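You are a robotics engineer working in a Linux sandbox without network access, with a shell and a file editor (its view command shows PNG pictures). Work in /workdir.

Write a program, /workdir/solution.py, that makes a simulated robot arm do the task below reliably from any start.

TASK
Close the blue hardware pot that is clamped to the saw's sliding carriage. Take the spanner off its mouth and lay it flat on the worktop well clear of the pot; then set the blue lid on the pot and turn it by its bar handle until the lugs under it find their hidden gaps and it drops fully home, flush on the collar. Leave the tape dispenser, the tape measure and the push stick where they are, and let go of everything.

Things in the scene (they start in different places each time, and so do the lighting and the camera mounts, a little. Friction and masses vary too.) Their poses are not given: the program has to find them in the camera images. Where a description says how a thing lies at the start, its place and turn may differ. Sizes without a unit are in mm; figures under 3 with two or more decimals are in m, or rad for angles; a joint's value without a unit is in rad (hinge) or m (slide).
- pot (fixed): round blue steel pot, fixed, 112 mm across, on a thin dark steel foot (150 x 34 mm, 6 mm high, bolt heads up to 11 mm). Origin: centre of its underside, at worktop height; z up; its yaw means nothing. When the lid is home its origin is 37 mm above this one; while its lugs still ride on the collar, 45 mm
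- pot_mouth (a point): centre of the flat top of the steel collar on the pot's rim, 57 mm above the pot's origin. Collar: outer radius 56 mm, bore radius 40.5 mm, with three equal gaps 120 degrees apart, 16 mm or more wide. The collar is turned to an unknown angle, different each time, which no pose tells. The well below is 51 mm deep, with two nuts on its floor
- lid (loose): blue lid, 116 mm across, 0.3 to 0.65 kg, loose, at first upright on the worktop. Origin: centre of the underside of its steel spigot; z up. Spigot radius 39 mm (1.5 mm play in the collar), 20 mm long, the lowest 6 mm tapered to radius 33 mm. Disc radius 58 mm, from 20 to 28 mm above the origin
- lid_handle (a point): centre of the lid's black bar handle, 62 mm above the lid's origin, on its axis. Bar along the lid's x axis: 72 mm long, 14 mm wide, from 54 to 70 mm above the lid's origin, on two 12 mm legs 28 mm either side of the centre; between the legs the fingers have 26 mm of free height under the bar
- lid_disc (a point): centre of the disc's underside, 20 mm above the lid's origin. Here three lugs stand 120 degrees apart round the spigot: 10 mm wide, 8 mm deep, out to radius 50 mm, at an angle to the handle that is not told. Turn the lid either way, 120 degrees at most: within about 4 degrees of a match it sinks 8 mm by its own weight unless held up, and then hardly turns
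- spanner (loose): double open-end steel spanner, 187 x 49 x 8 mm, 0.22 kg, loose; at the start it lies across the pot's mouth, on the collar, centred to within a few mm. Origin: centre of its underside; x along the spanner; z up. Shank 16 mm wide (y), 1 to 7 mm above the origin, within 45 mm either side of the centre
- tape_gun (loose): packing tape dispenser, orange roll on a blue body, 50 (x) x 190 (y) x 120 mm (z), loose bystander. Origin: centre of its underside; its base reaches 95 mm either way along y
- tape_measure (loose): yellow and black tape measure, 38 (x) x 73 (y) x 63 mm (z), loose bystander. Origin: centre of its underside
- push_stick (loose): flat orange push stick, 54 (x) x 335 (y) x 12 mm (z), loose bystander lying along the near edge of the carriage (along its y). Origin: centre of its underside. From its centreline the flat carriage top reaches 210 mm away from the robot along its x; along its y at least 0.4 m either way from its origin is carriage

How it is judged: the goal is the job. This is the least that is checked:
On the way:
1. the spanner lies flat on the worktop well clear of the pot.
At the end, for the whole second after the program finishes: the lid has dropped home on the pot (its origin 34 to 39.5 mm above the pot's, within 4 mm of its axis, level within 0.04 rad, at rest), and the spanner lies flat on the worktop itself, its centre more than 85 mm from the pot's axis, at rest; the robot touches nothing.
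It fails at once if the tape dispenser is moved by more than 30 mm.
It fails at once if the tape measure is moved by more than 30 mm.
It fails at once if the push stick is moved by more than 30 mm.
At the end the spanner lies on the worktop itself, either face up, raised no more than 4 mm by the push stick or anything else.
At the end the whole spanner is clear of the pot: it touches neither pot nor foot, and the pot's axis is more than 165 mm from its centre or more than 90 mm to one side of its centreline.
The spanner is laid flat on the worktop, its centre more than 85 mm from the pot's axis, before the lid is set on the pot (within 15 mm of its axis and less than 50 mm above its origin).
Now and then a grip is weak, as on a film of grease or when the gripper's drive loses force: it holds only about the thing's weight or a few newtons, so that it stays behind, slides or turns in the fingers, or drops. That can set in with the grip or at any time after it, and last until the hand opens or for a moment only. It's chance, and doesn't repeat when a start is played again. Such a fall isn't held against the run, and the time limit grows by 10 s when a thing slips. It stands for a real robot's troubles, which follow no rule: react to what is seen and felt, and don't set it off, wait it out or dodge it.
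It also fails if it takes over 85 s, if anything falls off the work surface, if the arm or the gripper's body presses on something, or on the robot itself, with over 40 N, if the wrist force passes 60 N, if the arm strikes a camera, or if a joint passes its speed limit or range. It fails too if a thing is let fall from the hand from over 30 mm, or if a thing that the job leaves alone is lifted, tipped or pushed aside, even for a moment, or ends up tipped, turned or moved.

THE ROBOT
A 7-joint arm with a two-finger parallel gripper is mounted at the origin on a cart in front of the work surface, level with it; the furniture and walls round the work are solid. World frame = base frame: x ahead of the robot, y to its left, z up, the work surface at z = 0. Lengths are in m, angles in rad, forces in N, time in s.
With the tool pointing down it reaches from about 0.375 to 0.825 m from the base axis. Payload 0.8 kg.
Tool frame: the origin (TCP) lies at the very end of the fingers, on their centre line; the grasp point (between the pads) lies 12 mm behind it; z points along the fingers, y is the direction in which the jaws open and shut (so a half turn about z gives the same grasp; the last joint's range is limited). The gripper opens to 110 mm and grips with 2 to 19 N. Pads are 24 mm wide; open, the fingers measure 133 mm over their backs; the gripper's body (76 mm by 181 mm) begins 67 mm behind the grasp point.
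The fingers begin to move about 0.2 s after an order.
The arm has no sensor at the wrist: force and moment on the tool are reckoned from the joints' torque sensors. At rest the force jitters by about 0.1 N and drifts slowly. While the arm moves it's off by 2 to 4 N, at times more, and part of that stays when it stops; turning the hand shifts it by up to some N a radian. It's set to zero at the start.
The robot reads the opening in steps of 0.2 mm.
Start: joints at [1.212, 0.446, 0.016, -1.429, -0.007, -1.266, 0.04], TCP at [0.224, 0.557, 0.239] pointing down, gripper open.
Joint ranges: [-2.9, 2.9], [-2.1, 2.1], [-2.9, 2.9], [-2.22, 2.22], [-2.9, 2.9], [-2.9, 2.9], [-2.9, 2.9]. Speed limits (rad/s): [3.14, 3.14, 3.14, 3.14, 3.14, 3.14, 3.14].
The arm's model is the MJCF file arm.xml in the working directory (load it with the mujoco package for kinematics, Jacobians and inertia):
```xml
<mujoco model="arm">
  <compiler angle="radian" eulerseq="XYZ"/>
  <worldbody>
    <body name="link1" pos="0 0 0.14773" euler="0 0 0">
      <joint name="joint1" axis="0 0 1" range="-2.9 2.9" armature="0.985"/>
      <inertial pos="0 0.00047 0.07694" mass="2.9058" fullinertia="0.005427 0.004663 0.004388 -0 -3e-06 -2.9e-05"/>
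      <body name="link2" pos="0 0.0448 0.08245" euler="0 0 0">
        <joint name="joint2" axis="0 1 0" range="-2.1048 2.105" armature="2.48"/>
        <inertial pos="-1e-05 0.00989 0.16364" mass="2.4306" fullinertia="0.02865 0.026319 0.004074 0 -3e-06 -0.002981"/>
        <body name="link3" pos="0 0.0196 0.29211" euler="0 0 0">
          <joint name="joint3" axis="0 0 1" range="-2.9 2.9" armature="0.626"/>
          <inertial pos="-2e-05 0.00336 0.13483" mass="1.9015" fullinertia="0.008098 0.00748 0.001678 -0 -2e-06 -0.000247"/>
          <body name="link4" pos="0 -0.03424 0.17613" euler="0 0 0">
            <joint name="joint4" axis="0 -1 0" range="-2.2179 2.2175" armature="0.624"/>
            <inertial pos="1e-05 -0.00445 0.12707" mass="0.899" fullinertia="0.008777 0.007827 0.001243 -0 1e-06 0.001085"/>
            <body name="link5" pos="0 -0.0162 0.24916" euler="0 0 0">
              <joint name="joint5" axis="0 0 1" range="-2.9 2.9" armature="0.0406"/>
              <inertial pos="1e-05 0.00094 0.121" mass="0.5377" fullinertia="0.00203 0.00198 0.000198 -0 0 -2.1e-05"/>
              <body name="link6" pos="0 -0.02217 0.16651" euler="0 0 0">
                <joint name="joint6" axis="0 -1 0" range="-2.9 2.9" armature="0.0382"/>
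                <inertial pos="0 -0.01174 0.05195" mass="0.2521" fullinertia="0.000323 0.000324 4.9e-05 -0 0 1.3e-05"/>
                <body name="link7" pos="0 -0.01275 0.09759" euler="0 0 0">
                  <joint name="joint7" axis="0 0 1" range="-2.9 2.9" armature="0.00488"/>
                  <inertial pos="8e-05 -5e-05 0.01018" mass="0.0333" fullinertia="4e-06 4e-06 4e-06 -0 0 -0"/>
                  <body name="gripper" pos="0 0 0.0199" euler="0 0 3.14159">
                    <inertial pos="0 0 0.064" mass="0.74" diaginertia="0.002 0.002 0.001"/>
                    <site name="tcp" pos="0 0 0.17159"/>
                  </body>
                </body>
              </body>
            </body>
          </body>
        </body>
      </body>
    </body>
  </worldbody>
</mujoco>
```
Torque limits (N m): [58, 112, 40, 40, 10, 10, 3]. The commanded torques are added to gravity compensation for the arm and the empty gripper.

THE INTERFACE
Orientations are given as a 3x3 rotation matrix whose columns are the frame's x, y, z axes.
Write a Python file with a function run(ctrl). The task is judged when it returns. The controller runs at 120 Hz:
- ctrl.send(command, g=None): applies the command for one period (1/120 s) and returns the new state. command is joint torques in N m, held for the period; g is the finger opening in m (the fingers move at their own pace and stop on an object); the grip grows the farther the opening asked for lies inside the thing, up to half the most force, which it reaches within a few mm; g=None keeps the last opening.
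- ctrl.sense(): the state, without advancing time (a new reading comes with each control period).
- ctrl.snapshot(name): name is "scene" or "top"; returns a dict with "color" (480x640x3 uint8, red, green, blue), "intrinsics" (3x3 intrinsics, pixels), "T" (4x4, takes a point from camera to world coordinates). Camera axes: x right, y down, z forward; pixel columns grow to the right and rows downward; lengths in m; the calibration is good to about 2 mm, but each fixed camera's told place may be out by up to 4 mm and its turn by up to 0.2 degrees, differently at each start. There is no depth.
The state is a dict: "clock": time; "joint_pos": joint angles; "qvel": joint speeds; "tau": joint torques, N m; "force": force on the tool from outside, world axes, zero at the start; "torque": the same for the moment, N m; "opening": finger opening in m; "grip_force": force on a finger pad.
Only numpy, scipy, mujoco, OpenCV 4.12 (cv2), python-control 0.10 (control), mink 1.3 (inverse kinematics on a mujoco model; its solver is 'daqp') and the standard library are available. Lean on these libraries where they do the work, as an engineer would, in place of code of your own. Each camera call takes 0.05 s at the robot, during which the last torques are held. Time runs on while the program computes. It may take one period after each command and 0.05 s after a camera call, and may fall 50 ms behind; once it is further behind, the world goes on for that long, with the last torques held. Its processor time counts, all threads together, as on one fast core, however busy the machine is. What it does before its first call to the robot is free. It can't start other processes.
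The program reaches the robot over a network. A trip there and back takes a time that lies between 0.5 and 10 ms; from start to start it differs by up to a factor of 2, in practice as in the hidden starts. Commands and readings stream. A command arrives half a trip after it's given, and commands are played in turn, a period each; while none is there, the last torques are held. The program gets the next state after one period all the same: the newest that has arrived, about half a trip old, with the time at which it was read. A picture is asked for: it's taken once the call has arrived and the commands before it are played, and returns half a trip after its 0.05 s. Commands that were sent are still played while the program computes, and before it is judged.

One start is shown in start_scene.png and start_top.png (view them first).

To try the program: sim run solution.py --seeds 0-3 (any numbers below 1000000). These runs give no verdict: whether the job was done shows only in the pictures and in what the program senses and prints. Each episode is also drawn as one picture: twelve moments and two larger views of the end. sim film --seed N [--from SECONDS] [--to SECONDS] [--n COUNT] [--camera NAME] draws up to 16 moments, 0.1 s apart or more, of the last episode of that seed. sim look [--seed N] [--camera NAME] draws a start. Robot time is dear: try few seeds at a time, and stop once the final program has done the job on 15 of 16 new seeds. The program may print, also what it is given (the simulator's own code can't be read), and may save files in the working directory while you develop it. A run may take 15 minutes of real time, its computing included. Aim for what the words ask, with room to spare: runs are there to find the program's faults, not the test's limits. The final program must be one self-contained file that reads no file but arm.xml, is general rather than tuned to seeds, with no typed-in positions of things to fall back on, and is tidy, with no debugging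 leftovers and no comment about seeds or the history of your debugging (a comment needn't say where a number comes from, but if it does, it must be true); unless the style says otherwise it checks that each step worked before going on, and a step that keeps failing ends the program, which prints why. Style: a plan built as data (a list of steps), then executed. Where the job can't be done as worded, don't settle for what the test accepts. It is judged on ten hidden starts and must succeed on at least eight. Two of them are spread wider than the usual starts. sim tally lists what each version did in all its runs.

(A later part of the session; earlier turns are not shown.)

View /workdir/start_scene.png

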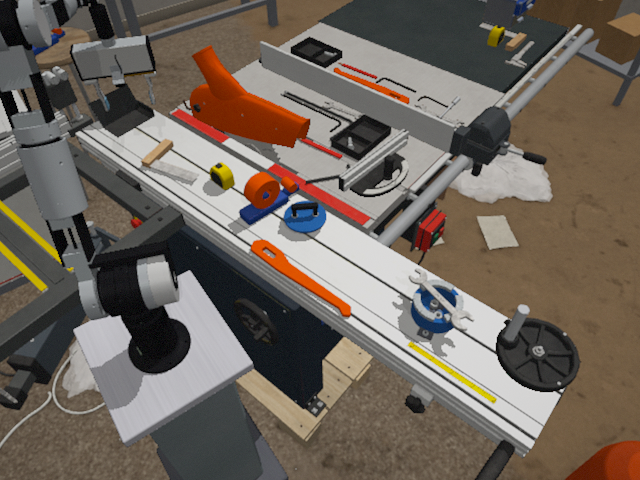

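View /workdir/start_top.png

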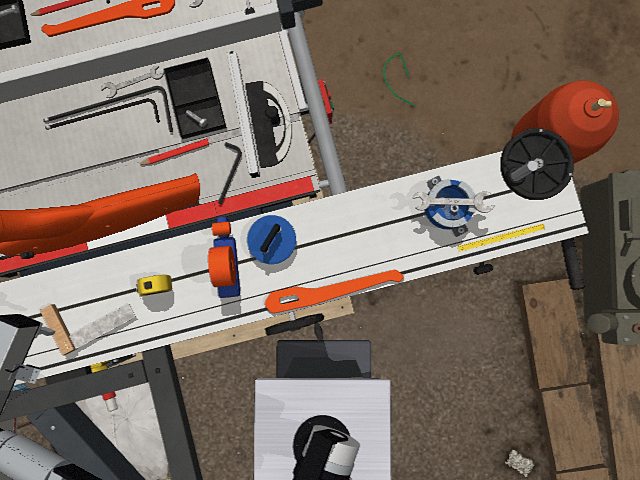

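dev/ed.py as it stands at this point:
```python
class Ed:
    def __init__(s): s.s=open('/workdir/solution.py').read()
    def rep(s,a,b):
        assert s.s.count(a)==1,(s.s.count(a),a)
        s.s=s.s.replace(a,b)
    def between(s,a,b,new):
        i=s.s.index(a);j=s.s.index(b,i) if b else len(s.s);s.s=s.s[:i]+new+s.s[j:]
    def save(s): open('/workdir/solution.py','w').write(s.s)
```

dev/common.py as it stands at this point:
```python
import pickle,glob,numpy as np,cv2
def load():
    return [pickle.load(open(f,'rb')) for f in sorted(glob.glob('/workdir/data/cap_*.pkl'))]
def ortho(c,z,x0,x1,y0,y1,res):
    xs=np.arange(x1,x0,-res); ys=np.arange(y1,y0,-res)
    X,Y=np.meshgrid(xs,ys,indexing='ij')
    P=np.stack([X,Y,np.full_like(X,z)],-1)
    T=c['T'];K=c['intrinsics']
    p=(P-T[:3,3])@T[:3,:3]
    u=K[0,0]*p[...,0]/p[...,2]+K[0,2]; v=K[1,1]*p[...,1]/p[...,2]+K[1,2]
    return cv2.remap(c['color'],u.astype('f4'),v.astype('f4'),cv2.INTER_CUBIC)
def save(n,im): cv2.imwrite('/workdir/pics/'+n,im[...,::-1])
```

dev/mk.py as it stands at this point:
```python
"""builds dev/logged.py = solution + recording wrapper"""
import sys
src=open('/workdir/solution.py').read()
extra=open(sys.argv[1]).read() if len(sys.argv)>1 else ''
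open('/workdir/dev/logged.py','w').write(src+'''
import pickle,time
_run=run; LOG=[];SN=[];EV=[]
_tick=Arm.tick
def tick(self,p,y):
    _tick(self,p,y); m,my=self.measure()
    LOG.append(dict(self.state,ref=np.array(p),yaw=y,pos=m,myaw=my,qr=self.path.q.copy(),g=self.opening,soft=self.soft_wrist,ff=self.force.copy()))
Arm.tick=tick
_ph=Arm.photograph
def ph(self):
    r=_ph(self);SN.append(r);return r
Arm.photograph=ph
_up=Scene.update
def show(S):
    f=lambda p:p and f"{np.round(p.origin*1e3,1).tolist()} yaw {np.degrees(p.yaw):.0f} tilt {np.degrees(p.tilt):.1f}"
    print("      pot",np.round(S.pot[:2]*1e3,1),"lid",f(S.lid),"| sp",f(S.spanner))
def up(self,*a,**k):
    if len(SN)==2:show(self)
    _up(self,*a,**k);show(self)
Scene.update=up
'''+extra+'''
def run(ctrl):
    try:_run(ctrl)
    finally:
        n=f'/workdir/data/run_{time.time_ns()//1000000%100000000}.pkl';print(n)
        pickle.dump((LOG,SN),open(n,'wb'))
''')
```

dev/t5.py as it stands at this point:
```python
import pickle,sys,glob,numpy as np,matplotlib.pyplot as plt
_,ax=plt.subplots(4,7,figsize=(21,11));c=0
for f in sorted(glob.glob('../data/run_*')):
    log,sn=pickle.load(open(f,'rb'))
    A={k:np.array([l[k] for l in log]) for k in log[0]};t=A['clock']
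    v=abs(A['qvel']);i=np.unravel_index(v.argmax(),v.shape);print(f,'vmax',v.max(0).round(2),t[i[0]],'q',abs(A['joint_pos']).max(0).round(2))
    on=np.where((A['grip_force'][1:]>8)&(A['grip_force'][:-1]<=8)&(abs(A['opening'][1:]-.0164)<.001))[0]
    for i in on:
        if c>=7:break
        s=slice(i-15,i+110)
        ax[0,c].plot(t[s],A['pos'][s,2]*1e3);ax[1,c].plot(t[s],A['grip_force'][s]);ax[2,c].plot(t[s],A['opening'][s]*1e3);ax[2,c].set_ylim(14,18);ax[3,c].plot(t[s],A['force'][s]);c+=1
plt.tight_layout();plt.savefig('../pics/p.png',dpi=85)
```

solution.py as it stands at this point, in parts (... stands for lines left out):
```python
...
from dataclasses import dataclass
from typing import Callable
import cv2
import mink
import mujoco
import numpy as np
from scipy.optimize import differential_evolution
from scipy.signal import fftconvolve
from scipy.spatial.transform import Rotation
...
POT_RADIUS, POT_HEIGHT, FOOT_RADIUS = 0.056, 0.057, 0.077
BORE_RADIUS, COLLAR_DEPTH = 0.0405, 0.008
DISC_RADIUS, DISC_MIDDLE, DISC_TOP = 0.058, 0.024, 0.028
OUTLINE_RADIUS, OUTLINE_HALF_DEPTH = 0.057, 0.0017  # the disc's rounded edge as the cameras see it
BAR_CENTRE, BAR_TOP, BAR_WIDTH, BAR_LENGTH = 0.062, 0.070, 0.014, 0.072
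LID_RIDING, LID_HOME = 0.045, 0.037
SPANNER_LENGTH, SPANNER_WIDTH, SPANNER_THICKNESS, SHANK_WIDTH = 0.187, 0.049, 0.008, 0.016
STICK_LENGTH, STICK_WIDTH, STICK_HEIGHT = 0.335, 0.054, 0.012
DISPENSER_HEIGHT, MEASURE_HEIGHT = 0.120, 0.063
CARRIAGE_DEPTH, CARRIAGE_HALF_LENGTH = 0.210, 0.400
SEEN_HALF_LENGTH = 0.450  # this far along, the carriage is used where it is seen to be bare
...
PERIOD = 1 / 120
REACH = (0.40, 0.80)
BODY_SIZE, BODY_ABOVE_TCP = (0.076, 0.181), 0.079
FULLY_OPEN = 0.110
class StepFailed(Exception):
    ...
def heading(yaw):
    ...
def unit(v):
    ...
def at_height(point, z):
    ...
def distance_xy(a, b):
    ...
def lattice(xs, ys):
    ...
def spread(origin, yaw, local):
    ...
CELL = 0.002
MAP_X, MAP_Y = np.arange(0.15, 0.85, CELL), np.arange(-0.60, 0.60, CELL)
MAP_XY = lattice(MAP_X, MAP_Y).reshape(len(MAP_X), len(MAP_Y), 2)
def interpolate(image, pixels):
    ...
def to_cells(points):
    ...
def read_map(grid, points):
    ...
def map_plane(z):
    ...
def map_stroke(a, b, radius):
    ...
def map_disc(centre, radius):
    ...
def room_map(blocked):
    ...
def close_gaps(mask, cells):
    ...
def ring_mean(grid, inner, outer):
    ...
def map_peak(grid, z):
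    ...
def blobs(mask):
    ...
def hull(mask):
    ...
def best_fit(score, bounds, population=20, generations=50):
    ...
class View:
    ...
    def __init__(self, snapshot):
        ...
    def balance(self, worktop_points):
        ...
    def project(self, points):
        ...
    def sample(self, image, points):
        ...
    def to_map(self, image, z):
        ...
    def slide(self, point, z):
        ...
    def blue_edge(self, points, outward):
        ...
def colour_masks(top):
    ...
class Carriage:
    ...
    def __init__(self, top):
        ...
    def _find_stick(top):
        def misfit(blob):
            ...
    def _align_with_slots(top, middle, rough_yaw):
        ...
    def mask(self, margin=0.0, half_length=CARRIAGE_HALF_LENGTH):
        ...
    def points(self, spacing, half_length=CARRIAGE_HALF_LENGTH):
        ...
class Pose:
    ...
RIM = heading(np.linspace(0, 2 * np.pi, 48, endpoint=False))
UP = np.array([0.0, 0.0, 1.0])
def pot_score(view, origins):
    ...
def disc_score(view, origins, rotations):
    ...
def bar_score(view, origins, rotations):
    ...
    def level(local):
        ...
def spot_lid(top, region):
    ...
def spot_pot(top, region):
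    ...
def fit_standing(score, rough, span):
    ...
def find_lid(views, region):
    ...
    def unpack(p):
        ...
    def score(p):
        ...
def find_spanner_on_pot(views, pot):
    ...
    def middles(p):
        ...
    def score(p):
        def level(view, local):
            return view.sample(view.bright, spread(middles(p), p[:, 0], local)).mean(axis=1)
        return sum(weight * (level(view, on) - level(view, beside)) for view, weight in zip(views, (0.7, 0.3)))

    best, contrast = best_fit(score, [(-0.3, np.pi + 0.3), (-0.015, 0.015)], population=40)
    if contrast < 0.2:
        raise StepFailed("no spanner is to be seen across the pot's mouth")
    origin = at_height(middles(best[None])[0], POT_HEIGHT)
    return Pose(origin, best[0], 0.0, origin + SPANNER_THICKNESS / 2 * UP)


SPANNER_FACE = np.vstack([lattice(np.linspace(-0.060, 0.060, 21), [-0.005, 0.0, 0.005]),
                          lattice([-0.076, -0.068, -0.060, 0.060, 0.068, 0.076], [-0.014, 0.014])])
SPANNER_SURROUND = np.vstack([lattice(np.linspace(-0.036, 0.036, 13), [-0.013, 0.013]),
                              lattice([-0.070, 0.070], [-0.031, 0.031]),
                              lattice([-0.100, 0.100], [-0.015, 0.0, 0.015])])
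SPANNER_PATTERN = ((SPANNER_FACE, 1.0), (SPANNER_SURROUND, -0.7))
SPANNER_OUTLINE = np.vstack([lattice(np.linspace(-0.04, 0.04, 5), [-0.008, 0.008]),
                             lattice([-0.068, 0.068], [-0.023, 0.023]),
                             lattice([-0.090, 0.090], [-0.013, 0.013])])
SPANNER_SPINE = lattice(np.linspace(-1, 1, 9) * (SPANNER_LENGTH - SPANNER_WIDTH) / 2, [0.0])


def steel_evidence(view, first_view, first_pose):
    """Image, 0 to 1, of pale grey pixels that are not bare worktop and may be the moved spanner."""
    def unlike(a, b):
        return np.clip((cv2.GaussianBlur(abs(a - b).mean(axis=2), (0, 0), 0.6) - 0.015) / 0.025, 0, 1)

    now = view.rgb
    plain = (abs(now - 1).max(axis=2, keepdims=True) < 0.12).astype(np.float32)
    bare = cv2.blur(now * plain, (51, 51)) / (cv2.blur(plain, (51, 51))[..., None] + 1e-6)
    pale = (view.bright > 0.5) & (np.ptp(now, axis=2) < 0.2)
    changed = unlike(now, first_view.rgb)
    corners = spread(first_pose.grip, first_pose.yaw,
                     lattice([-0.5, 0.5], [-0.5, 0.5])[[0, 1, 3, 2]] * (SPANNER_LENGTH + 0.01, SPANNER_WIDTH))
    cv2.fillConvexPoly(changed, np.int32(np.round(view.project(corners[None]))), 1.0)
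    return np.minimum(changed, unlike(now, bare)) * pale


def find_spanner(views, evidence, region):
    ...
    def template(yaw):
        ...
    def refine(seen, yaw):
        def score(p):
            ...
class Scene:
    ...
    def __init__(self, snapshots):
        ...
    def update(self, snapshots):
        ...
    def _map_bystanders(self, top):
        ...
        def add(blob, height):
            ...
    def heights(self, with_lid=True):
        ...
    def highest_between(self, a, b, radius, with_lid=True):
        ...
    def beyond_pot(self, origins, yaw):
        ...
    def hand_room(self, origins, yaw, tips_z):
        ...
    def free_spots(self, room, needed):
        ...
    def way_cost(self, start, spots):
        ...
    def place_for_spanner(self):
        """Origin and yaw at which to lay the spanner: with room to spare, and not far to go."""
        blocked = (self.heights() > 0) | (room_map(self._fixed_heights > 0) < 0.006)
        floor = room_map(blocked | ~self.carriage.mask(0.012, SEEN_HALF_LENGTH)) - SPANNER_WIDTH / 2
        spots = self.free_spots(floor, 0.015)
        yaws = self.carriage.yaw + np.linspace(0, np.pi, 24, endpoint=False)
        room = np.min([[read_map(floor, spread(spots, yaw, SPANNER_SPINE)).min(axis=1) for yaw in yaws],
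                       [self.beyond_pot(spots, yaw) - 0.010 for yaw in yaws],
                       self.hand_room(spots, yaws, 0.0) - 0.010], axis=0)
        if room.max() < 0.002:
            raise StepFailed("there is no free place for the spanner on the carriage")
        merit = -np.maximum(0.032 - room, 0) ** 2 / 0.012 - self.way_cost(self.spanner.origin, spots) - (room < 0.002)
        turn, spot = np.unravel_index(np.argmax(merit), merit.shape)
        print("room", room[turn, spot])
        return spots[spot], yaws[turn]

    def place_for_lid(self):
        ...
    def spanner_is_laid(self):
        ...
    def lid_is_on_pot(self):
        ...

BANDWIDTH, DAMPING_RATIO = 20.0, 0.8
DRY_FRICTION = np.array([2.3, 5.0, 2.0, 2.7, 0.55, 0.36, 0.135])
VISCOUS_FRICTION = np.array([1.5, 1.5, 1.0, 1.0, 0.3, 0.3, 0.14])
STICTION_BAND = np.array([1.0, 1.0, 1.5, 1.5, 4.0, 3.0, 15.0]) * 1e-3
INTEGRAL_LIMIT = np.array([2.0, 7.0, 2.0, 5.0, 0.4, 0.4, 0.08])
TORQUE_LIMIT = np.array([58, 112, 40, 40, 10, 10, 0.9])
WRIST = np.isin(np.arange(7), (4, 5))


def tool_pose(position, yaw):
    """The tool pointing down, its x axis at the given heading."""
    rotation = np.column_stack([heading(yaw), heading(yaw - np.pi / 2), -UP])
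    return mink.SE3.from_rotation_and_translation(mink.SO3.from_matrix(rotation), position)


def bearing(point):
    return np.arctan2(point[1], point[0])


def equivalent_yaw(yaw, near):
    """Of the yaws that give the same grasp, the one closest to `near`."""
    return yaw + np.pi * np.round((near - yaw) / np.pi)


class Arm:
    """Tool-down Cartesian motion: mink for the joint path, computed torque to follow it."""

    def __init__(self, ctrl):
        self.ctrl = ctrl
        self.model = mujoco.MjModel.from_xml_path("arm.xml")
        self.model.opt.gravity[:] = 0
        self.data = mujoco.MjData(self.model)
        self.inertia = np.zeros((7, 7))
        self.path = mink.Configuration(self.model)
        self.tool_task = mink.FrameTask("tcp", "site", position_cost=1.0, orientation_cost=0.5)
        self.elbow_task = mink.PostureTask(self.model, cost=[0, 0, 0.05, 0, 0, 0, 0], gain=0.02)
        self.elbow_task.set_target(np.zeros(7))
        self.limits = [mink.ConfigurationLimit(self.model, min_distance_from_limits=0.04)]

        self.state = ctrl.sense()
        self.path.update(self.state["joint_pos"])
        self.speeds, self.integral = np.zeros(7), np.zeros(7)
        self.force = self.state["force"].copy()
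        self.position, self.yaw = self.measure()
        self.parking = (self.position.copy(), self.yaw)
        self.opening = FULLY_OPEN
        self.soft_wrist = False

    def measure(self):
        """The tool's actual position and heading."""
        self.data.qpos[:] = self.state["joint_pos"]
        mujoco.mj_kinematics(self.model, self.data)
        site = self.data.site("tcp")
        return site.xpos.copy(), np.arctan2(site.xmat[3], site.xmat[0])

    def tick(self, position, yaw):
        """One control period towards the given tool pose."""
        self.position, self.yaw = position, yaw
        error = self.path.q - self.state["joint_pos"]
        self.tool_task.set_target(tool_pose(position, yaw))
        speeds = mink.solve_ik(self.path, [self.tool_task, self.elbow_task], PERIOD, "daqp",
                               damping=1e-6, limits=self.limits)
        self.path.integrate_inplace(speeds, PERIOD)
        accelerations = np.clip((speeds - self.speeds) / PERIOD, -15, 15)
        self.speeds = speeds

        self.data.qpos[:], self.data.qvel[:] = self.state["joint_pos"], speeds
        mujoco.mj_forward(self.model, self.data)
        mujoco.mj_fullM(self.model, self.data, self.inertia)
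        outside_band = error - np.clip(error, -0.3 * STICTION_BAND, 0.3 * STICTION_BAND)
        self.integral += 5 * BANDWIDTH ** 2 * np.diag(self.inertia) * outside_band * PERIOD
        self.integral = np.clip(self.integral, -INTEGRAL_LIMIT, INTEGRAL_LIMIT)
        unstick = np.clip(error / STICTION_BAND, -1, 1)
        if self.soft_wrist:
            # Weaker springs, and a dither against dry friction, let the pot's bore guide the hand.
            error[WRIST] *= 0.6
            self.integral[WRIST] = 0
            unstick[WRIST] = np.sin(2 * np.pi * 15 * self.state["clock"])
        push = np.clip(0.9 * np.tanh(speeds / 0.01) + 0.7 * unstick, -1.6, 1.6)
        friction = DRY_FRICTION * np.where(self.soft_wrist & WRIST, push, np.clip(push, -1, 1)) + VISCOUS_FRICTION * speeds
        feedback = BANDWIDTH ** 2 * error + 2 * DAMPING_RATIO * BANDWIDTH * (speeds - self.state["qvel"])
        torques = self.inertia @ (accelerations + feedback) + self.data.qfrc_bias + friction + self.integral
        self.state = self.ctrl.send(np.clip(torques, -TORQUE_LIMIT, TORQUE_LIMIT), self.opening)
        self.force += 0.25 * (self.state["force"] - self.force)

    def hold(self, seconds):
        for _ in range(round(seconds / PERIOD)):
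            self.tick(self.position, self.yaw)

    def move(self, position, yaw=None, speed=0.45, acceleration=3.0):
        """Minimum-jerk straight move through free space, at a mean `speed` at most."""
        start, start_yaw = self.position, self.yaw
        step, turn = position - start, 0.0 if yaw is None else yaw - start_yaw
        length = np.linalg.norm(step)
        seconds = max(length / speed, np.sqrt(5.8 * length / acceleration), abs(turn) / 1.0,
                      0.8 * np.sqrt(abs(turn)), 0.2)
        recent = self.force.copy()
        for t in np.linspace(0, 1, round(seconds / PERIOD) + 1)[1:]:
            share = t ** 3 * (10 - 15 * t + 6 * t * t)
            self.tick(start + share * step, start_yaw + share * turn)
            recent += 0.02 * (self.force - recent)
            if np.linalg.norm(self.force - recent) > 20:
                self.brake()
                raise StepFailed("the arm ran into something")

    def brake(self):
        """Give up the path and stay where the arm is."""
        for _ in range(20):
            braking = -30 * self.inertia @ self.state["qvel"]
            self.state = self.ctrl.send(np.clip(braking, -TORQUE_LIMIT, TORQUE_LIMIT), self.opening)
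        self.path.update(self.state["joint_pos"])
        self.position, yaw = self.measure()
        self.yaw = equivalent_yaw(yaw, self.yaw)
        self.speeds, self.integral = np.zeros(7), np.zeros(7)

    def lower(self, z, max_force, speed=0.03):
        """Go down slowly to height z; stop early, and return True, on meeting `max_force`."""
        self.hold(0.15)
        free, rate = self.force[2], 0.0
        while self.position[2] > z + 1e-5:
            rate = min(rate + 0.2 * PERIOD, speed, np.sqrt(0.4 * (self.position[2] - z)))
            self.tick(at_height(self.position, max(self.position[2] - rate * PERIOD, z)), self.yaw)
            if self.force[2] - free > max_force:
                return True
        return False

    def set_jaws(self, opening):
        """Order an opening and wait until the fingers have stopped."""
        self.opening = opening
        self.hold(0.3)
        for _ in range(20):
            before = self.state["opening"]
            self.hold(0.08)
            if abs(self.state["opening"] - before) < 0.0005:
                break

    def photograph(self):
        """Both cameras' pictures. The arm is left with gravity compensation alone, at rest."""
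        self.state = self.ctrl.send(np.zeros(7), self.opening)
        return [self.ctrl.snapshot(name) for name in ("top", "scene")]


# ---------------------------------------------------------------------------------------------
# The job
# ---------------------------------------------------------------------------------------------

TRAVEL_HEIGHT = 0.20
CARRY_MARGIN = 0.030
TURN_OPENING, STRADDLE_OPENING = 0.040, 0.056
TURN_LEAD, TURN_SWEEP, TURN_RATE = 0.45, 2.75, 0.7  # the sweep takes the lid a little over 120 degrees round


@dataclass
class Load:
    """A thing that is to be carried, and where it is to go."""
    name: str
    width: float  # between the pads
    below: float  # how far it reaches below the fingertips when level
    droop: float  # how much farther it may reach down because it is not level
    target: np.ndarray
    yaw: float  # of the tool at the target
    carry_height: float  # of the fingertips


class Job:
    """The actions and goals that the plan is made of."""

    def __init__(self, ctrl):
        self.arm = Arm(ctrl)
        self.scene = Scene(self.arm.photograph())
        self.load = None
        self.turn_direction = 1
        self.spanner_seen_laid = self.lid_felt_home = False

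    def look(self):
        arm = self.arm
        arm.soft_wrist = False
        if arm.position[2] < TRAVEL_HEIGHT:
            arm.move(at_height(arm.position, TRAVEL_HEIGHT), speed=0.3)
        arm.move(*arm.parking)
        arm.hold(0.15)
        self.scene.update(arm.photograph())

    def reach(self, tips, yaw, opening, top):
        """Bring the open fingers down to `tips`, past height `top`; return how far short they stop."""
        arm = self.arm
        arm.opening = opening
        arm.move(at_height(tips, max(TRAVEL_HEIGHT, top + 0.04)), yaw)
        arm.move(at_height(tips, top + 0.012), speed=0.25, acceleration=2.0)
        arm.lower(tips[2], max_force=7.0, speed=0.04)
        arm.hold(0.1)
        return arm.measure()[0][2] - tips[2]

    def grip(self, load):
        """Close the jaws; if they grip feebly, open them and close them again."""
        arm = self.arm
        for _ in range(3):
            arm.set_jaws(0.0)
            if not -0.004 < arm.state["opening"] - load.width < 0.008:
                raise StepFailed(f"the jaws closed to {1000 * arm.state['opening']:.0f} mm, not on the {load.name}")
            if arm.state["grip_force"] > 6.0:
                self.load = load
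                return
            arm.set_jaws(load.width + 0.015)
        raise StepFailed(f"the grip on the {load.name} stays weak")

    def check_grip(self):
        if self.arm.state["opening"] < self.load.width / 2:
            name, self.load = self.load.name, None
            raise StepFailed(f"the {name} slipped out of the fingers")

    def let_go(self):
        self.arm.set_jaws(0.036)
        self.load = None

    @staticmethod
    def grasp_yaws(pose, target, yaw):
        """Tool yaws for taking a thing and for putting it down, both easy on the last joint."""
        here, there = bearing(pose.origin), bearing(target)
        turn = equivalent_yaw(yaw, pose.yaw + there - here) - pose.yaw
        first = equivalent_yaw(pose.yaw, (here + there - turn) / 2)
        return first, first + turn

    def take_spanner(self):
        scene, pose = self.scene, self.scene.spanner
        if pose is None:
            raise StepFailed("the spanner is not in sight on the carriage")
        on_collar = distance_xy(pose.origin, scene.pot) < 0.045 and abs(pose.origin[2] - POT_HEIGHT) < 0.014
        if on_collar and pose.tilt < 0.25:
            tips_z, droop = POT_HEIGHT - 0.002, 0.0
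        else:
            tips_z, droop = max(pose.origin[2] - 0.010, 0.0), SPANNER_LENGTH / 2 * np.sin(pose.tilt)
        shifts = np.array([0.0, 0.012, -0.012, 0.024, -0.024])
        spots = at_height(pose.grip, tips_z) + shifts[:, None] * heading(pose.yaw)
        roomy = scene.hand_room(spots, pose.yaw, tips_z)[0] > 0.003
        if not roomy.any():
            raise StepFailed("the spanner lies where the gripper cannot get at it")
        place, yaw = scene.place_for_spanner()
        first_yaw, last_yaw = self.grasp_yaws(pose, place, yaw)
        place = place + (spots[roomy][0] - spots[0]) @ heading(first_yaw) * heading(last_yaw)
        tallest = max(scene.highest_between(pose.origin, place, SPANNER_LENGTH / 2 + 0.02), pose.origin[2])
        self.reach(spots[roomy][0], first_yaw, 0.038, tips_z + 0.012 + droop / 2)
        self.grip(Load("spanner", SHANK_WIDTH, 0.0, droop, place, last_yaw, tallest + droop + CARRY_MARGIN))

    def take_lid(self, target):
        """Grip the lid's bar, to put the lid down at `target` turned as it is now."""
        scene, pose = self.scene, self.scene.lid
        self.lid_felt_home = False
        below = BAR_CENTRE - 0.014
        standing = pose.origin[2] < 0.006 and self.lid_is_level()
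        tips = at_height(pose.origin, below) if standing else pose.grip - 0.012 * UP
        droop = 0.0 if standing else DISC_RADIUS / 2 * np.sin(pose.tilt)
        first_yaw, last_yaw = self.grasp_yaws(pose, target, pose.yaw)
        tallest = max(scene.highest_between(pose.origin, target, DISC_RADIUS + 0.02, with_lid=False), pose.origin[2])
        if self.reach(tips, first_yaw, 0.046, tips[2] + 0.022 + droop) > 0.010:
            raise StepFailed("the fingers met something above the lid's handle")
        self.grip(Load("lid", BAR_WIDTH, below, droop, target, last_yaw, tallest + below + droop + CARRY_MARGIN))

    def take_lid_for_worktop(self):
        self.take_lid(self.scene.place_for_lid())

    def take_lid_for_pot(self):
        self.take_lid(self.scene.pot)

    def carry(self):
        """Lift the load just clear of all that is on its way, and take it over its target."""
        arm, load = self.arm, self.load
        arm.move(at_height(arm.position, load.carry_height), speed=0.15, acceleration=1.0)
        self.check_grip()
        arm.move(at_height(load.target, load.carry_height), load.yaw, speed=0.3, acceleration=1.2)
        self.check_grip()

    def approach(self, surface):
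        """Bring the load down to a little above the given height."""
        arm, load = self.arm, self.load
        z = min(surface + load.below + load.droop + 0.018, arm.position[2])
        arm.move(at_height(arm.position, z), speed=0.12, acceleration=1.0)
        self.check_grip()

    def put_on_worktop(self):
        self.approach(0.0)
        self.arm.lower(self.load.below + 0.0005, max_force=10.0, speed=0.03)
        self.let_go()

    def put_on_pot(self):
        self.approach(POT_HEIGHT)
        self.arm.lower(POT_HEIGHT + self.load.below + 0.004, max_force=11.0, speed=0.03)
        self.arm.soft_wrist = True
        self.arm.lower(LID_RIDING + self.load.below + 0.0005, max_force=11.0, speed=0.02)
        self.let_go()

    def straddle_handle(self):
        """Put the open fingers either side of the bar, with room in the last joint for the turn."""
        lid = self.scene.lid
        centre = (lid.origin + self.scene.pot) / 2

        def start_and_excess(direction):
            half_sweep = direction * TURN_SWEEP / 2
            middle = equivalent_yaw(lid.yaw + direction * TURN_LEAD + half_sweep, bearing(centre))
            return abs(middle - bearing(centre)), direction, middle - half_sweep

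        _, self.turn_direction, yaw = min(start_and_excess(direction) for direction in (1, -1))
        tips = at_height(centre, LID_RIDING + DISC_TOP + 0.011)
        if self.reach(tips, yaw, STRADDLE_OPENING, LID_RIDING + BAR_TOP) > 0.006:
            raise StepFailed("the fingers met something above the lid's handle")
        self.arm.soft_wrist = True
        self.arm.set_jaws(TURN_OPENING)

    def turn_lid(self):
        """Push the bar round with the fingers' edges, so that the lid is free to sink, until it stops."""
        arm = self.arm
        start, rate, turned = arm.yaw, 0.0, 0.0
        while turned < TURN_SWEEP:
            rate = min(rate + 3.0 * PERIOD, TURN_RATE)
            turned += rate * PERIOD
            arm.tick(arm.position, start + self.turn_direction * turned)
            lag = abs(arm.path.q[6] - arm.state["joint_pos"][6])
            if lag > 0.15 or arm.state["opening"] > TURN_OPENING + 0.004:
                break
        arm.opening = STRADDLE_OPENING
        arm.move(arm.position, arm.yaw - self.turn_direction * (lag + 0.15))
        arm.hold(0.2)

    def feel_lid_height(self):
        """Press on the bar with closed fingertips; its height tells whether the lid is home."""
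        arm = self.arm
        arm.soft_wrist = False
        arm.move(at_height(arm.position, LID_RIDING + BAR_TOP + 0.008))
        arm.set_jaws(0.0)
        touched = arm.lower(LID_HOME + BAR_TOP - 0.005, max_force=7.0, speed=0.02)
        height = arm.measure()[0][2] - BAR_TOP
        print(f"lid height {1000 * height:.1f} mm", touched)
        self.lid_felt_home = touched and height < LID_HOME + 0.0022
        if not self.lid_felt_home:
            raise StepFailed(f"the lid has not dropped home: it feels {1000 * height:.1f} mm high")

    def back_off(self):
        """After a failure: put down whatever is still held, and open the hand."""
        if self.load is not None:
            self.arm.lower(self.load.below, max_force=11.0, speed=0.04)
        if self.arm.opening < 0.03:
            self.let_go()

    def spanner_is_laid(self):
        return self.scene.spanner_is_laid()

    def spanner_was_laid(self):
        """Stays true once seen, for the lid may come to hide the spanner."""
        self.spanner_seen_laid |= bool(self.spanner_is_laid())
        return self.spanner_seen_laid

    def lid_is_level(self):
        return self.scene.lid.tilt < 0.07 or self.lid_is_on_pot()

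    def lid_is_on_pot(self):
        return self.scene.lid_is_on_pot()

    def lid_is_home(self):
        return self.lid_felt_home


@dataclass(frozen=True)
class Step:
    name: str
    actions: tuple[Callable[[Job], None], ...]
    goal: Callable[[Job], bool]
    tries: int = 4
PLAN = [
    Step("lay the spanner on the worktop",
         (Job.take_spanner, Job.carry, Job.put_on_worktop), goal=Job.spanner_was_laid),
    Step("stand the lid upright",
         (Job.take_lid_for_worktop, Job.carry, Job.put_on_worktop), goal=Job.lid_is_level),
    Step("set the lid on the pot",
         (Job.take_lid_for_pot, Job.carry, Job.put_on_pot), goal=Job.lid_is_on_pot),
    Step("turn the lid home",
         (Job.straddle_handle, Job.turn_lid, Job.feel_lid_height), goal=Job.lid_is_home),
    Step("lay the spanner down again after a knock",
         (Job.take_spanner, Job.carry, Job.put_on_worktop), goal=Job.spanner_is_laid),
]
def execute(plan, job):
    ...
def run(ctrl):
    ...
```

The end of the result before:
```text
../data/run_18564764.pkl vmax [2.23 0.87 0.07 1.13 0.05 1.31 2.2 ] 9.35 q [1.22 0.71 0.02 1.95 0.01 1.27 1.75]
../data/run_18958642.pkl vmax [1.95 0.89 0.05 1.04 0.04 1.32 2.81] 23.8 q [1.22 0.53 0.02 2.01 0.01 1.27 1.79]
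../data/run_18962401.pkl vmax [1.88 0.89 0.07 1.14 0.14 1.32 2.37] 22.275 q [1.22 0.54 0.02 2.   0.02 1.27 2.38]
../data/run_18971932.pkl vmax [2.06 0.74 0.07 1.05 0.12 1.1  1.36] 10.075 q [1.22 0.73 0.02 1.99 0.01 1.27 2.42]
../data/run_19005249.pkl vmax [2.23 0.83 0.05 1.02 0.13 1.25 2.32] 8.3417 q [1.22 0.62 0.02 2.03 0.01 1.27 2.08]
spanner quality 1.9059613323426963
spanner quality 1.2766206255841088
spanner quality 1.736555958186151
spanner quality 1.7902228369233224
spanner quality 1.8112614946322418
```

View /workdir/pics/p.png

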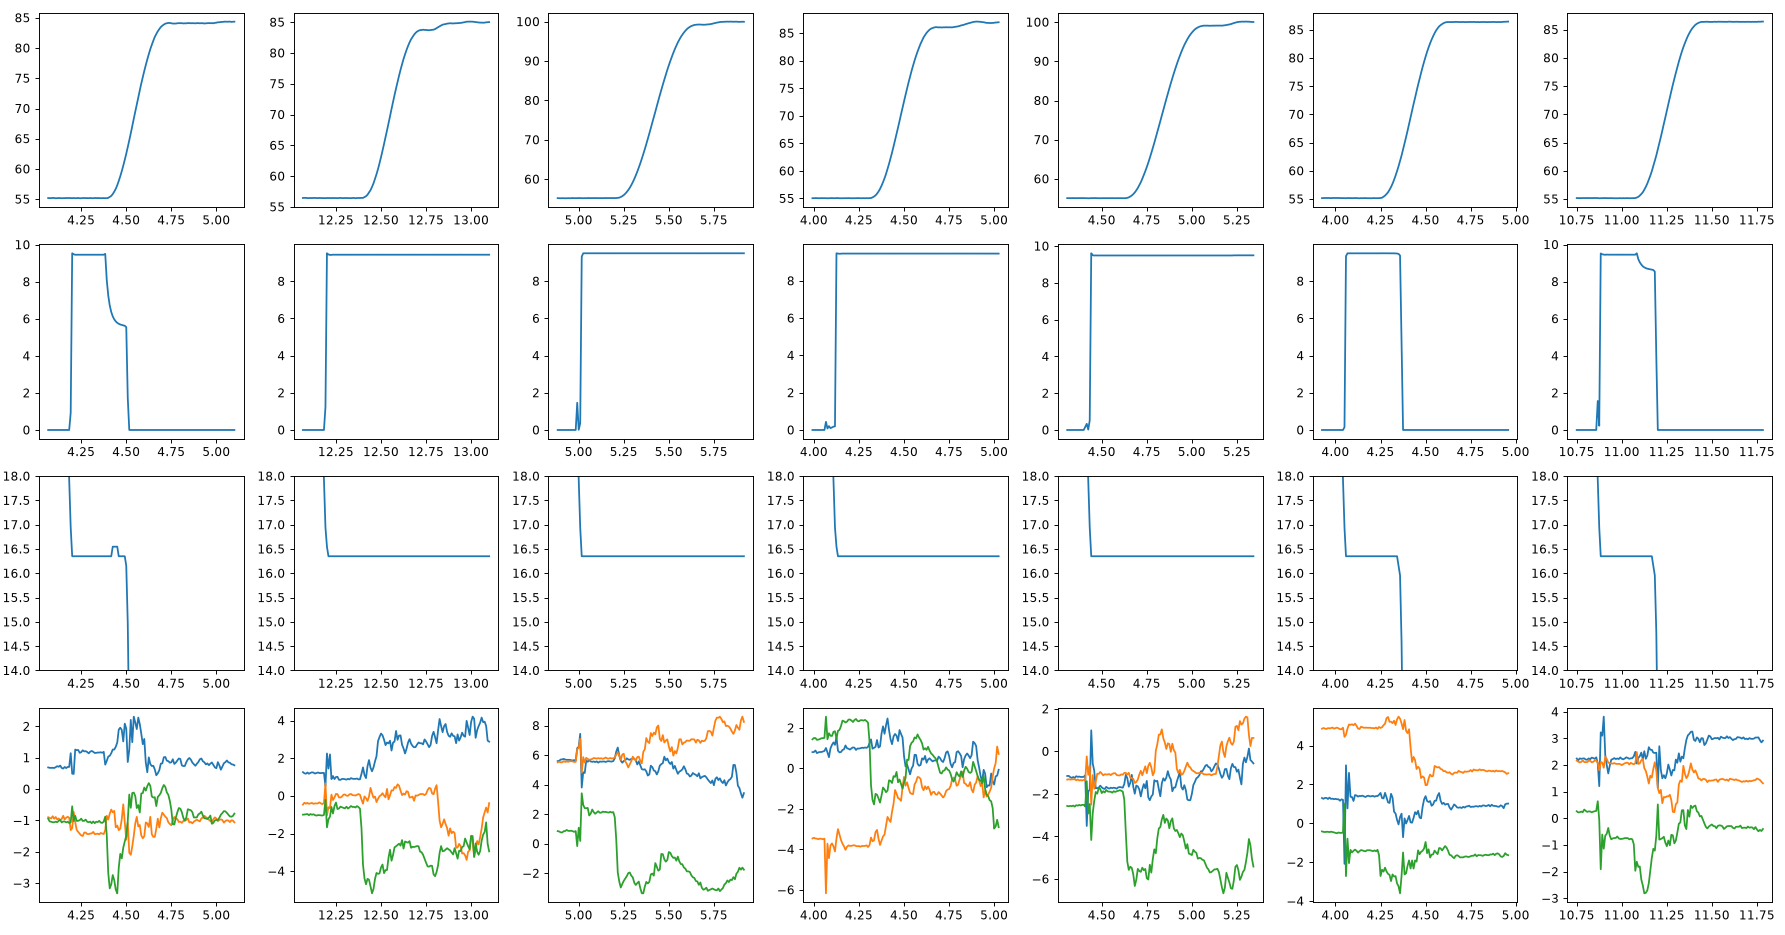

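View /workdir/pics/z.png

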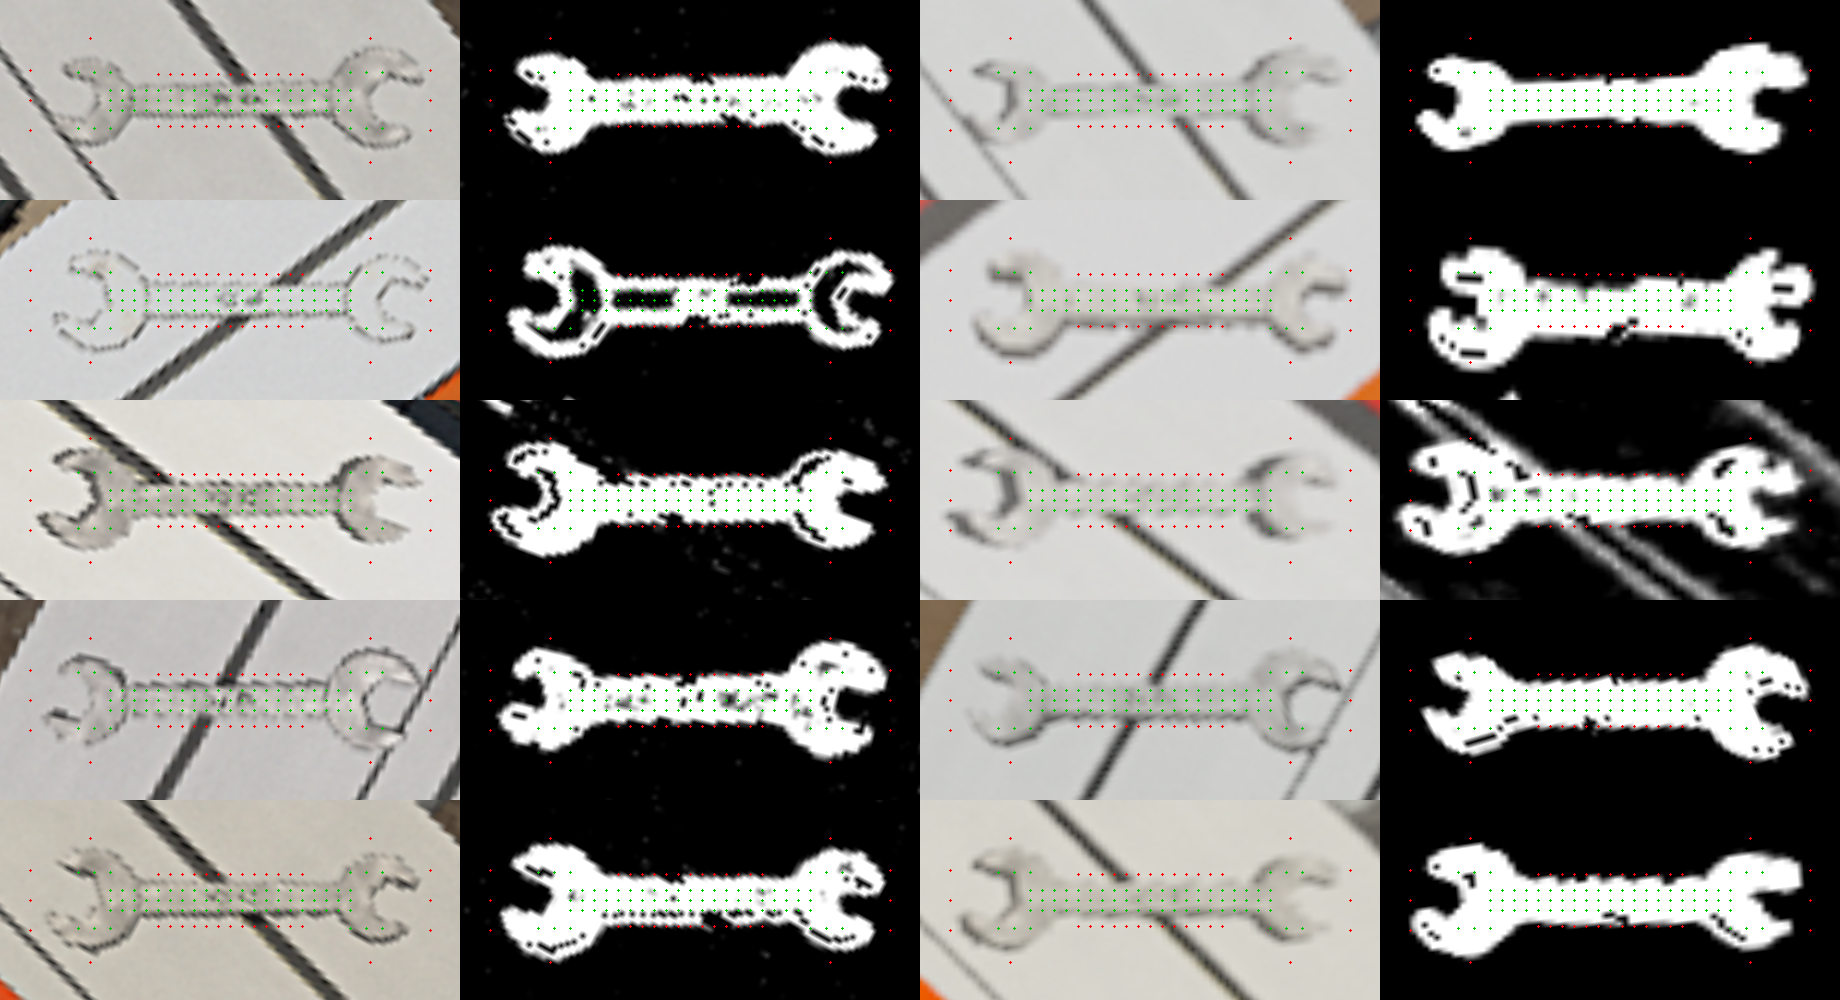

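```bash
cd /workdir/dev; python - <<'E'
from ed import Ed
e=Ed()
e.between("SPANNER_FACE = ","SPANNER_PATTERN = ",'''def mirrored(xs, ys):
    """Plane points at all four sign combinations of the given coordinates."""
    return lattice(np.r_[xs, np.negative(xs)], np.r_[ys, np.negative(ys)])


SPANNER_FACE = np.vstack([mirrored(np.linspace(0.004, 0.060, 8), [0.001, 0.006]),
                          mirrored([0.054, 0.060], [0.011]), mirrored([0.062, 0.069, 0.076], [0.015])])
SPANNER_SURROUND = np.vstack([mirrored(np.linspace(0.004, 0.034, 5), [0.013]), mirrored([0.038, 0.042], [0.019]),
                              mirrored([0.078, 0.084], [0.001]), mirrored([0.070], [0.031]),
                              mirrored([0.098], [0.015])])
''')
e.between("SPANNER_OUTLINE = ","SPANNER_SPINE",'''SPANNER_OUTLINE = np.vstack([mirrored([0.0, 0.02, 0.04], [0.008]), mirrored([0.068], [0.023]),
                             mirrored([0.090], [0.013])])
''')
e.rep("return np.minimum(changed, unlike(now, bare)) * pale","return cv2.GaussianBlur(np.minimum(changed, unlike(now, bare)) * pale, (0, 0), 0.7)")
e.between("        seconds = max(length","        recent = ",'''        t = np.linspace(0, 1, 50)
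        swing = bearing((start + np.outer(minimum_jerk(t), step)).T)
        joint_travel = abs(np.gradient([swing, swing - turn * minimum_jerk(t)], t, axis=1)).max()
        seconds = max(length / speed, np.sqrt(5.8 * length / acceleration), joint_travel / MAX_JOINT_SPEED,
                      0.8 * np.sqrt(abs(turn)), 0.2)
''')
e.rep('''        for t in np.linspace(0, 1, round(seconds / PERIOD) + 1)[1:]:
            share = t ** 3 * (10 - 15 * t + 6 * t * t)
''','''        for share in minimum_jerk(np.linspace(0, 1, round(seconds / PERIOD) + 1)[1:]):
''')
e.rep("def bearing(point):","def minimum_jerk(t):\n    return t ** 3 * (10 - 15 * t + 6 * t * t)\n\n\ndef bearing(point):")
e.rep("WRIST = np","MAX_JOINT_SPEED = 2.0\nWRIST = np")
e.rep("tries: int = 4","tries: int = 6")
e.save()
E
cat > t7.py <<'E'
import sys,time; sys.path.insert(0,'..')
from common import *
from solution import *
for f in sorted(glob.glob('../data/run_*')):
    log,sn=pickle.load(open(f,'rb'))
    S=Scene(sn[0]);print(f,np.round(S.spanner.origin*1e3,1))
    for s in sn[1:]:
        S.update(s);p=S.spanner;print('   ',np.round(p.origin*1e3,1),round(np.degrees(p.tilt),1))
E
python t7.py | paste - - - - | cut -c1-200
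cat > drop.py <<'E'
_carry=Job.carry; DROPPED=set(); RNG=np.random.default_rng(time.time_ns()%2**32)
def carry(self):
    name=self.load.name
    if name in DROPPED: return _carry(self)
    DROPPED.add(name); arm=self.arm; a=arm.position.copy(); b=self.load.target
    share=RNG.uniform(0.1,0.45) if name=='spanner' else RNG.uniform(0.3,0.85); n=[0]
    real=arm.ctrl
    class C:
        def send(s,u,g):
            if distance_xy(arm.position+0.2*(arm.position-s.p)*120,a)>share*distance_xy(a,b) or n[0]: n[0]+=1
            s.p=arm.position.copy()
            return real.send(u,0.03 if 0<n[0]<25 else g)
    arm.ctrl=C();arm.ctrl.p=a; print('   TEST DROP',name,round(share,2))
    try:
        _carry(self); arm.hold(0.5); self.check_grip()
    finally: arm.ctrl=real
Job.carry=carry
E
cd ..; python dev/mk.py dev/drop.py; sim run dev/logged.py --seeds 5-8
```

```text
../data/run_18564764.pkl [ 575.8 -293.8   57. ]	spanner quality 1.5172933561911943	    [ 580.1 -289.9   55.2] 0.0	spanner quality 1.8123393455833912
    [ 508.3 -148.6   -1.7] 2.0	spanner quality 1.8302302452067272	    [ 508.2 -148.4   -0.7] 2.7	spanner quality 1.8336500473095094
    [ 508.4 -148.4   -1.2] 2.3	../data/run_18958642.pkl [442.5 243.4  57. ]	spanner quality 1.2346714540536894	    [460.9  71.4  -4.8] 0.1
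spanner quality 1.237822754380333	    [460.8  71.6  -5. ] 0.4	spanner quality 1.2422443683598163	    [460.7  71.5  -4.4] 0.2
../data/run_18962401.pkl [396.5 242.   57. ]	spanner quality 1.6014690433154974	    [ 4.71e+02  8.94e+01 -1.00e-01] 4.3	spanner quality 1.609004169639989
    [471.4  90.5  -1.3] 4.0	spanner quality 1.6104450514234814	    [471.3  90.2  -1.1] 4.0	../data/run_18971932.pkl [468.6  15.9  57. ]
spanner quality 1.691912184936879	    [ 547.6 -282.6   -1.6] 0.0	spanner quality 1.7068471416113056	    [ 546.2 -282.2   -1.5] 0.0
spanner quality 1.7076101500228849	    [ 546.2 -282.1   -1.5] 0.1	../data/run_19005249.pkl [463.6 109.1  57. ]	spanner quality 1.4365531577340094
    [462.2 116.1  55.5] 0.3	spanner quality 1.408298833959835	    [463.2 114.8  54.7] 2.7	spanner quality 1.7081780878185095
    [498.8 -82.1   2.5] 3.8	spanner quality 1.7207569814334878	    [498.9 -82.    2.3] 3.8	spanner quality 1.723263781769734
    [498.9 -81.8   2. ] 3.9			
seed 5: ran (34.94 s, 2.02 s of it while the program computed)
  peaks (forces smoothed over 0.04 s; joint_speed as a share of its limit): {'wrist_N': 8.49, 'joint_speed': 0.65}
  printed:
      0.0 s: lay the spanner on the worktop
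    room 0.032091785222291946
          pot [477.1  48.3] lid [517.0, -99.6, -1.6] yaw 22 tilt 0.7 | sp [478.0, 47.3, 57.0] yaw 40 tilt 0.0
    spanner quality 1.3741794619261176
          pot [477.1  48.3] lid [517.0, -99.7, -1.5] yaw 22 tilt 0.6 | sp [530.7, -224.7, -5.9] yaw 166 tilt 0.4
     10.6 s: set the lid on the pot
    spanner quality 1.398053848183558
          pot [477.1  48.3] lid [476.5, 48.6, 43.8] yaw 23 tilt 0.3 | sp [530.7, -224.5, -5.7] yaw 166 tilt 0.0
     21.3 s: turn the lid home
    lid height 37.0 mm True
    spanner quality 1.4001449784972548
          pot [477.1  48.3] lid [477.8, 47.6, 35.9] yaw 63 tilt 1.0 | sp [530.7, -224.4, -5.6] yaw 166 tilt 0.1
    Done: the spanner is laid aside and the lid is home.
    /workdir/data/run_19218674.pkl
seed 6: ran (38.7 s, 1.93 s of it while the program computed)
  peaks (forces smoothed over 0.04 s; joint_speed as a share of its limit): {'wrist_N': 6.13, 'joint_speed': 0.65}
  printed:
      0.0 s: lay the spanner on the worktop
    room 0.028837189078330994
          pot [ 563.4 -299.1] lid [363.8, 249.3, 0.9] yaw 150 tilt 1.1 | sp [564.7, -302.5, 57.0] yaw 22 tilt 0.0
    spanner quality 1.323647180045847
          pot [ 563.4 -299.1] lid [363.9, 249.3, 0.8] yaw 151 tilt 1.2 | sp [512.8, -169.1, 0.1] yaw 38 tilt 0.7
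     10.7 s: set the lid on the pot
    spanner quality 1.3359350851012626
          pot [ 563.4 -299.1] lid [564.9, -299.1, 45.7] yaw 150 tilt 1.0 | sp [512.8, -169.1, 1.0] yaw 38 tilt 1.2
     23.3 s: turn the lid home
    lid height 37.1 mm True
    spanner quality 1.331870697649872
          pot [ 563.4 -299.1] lid [564.5, -300.8, 37.1] yaw 104 tilt 0.9 | sp [513.0, -169.1, 0.6] yaw 38 tilt 1.2
    Done: the spanner is laid aside and the lid is home.
    /workdir/data/run_19241321.pkl
seed 7: ran (36.17 s, 2.29 s of it while the program computed)
  peaks (forces smoothed over 0.04 s; joint_speed as a share of its limit): {'wrist_N': 6.02, 'joint_speed': 0.65}
  printed:
      0.0 s: lay the spanner on the worktop
    room 0.033013418316841125
          pot [ 558.9 -201.3] lid [494.5, -73.1, -0.9] yaw 133 tilt 0.9 | sp [558.9, -204.1, 57.0] yaw 181 tilt 0.0
    spanner quality 1.2782250599125669
          pot [ 558.9 -201.3] lid [494.5, -73.1, -0.8] yaw 133 tilt 0.9 | sp [473.4, 87.3, -1.2] yaw 136 tilt 0.2
     10.7 s: set the lid on the pot
    spanner quality 1.2814236112232698
          pot [ 558.9 -201.3] lid [559.1, -200.6, 44.5] yaw 131 tilt 1.0 | sp [473.0, 88.2, -1.6] yaw 136 tilt 0.0
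     21.8 s: turn the lid home
    lid height 37.0 mm True
    spanner quality 1.2753681927771876
          pot [ 558.9 -201.3] lid [559.7, -202.3, 35.9] yaw 100 tilt 1.2 | sp [474.6, 86.8, -1.7] yaw 137 tilt 0.8
    Done: the spanner is laid aside and the lid is home.
    /workdir/data/run_19224529.pkl
seed 8: ran (39.03 s, 2.23 s of it while the program computed)
  peaks (forces smoothed over 0.04 s; joint_speed as a share of its limit): {'wrist_N': 10.07, 'joint_speed': 0.64}
  printed:
      0.0 s: lay the spanner on the worktop
    room 0.03109590895473957
          pot [436.5 237.6] lid [560.0, -154.7, -0.7] yaw 25 tilt 0.6 | sp [436.5, 237.6, 57.0] yaw 95 tilt 0.0
    spanner quality 1.5492074817566066
          pot [436.5 237.6] lid [559.9, -154.7, -0.7] yaw 25 tilt 0.6 | sp [513.8, -265.8, -3.7] yaw 135 tilt 2.0
     12.0 s: set the lid on the pot
    spanner quality 1.5618849845903937
          pot [436.5 237.6] lid [435.9, 237.0, 42.9] yaw 27 tilt 1.3 | sp [514.8, -266.7, -3.4] yaw 136 tilt 0.2
     23.7 s: turn the lid home
    lid height 37.0 mm True
    spanner quality 1.5575250565379912
          pot [436.5 237.6] lid [436.6, 237.5, 35.6] yaw 95 tilt 0.5 | sp [514.9, -266.7, -3.9] yaw 136 tilt 0.4
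    Done: the spanner is laid aside and the lid is home.
    /workdir/data/run_19225496.pkl
seed 5 drawn, picture: /workdir/pics/film_34_5.png
seed 6 drawn, picture: /workdir/pics/film_34_6.png
seed 7 drawn, picture: /workdir/pics/film_34_7.png
seed 8 drawn, picture: /workdir/pics/film_34_8.png
4 run
```

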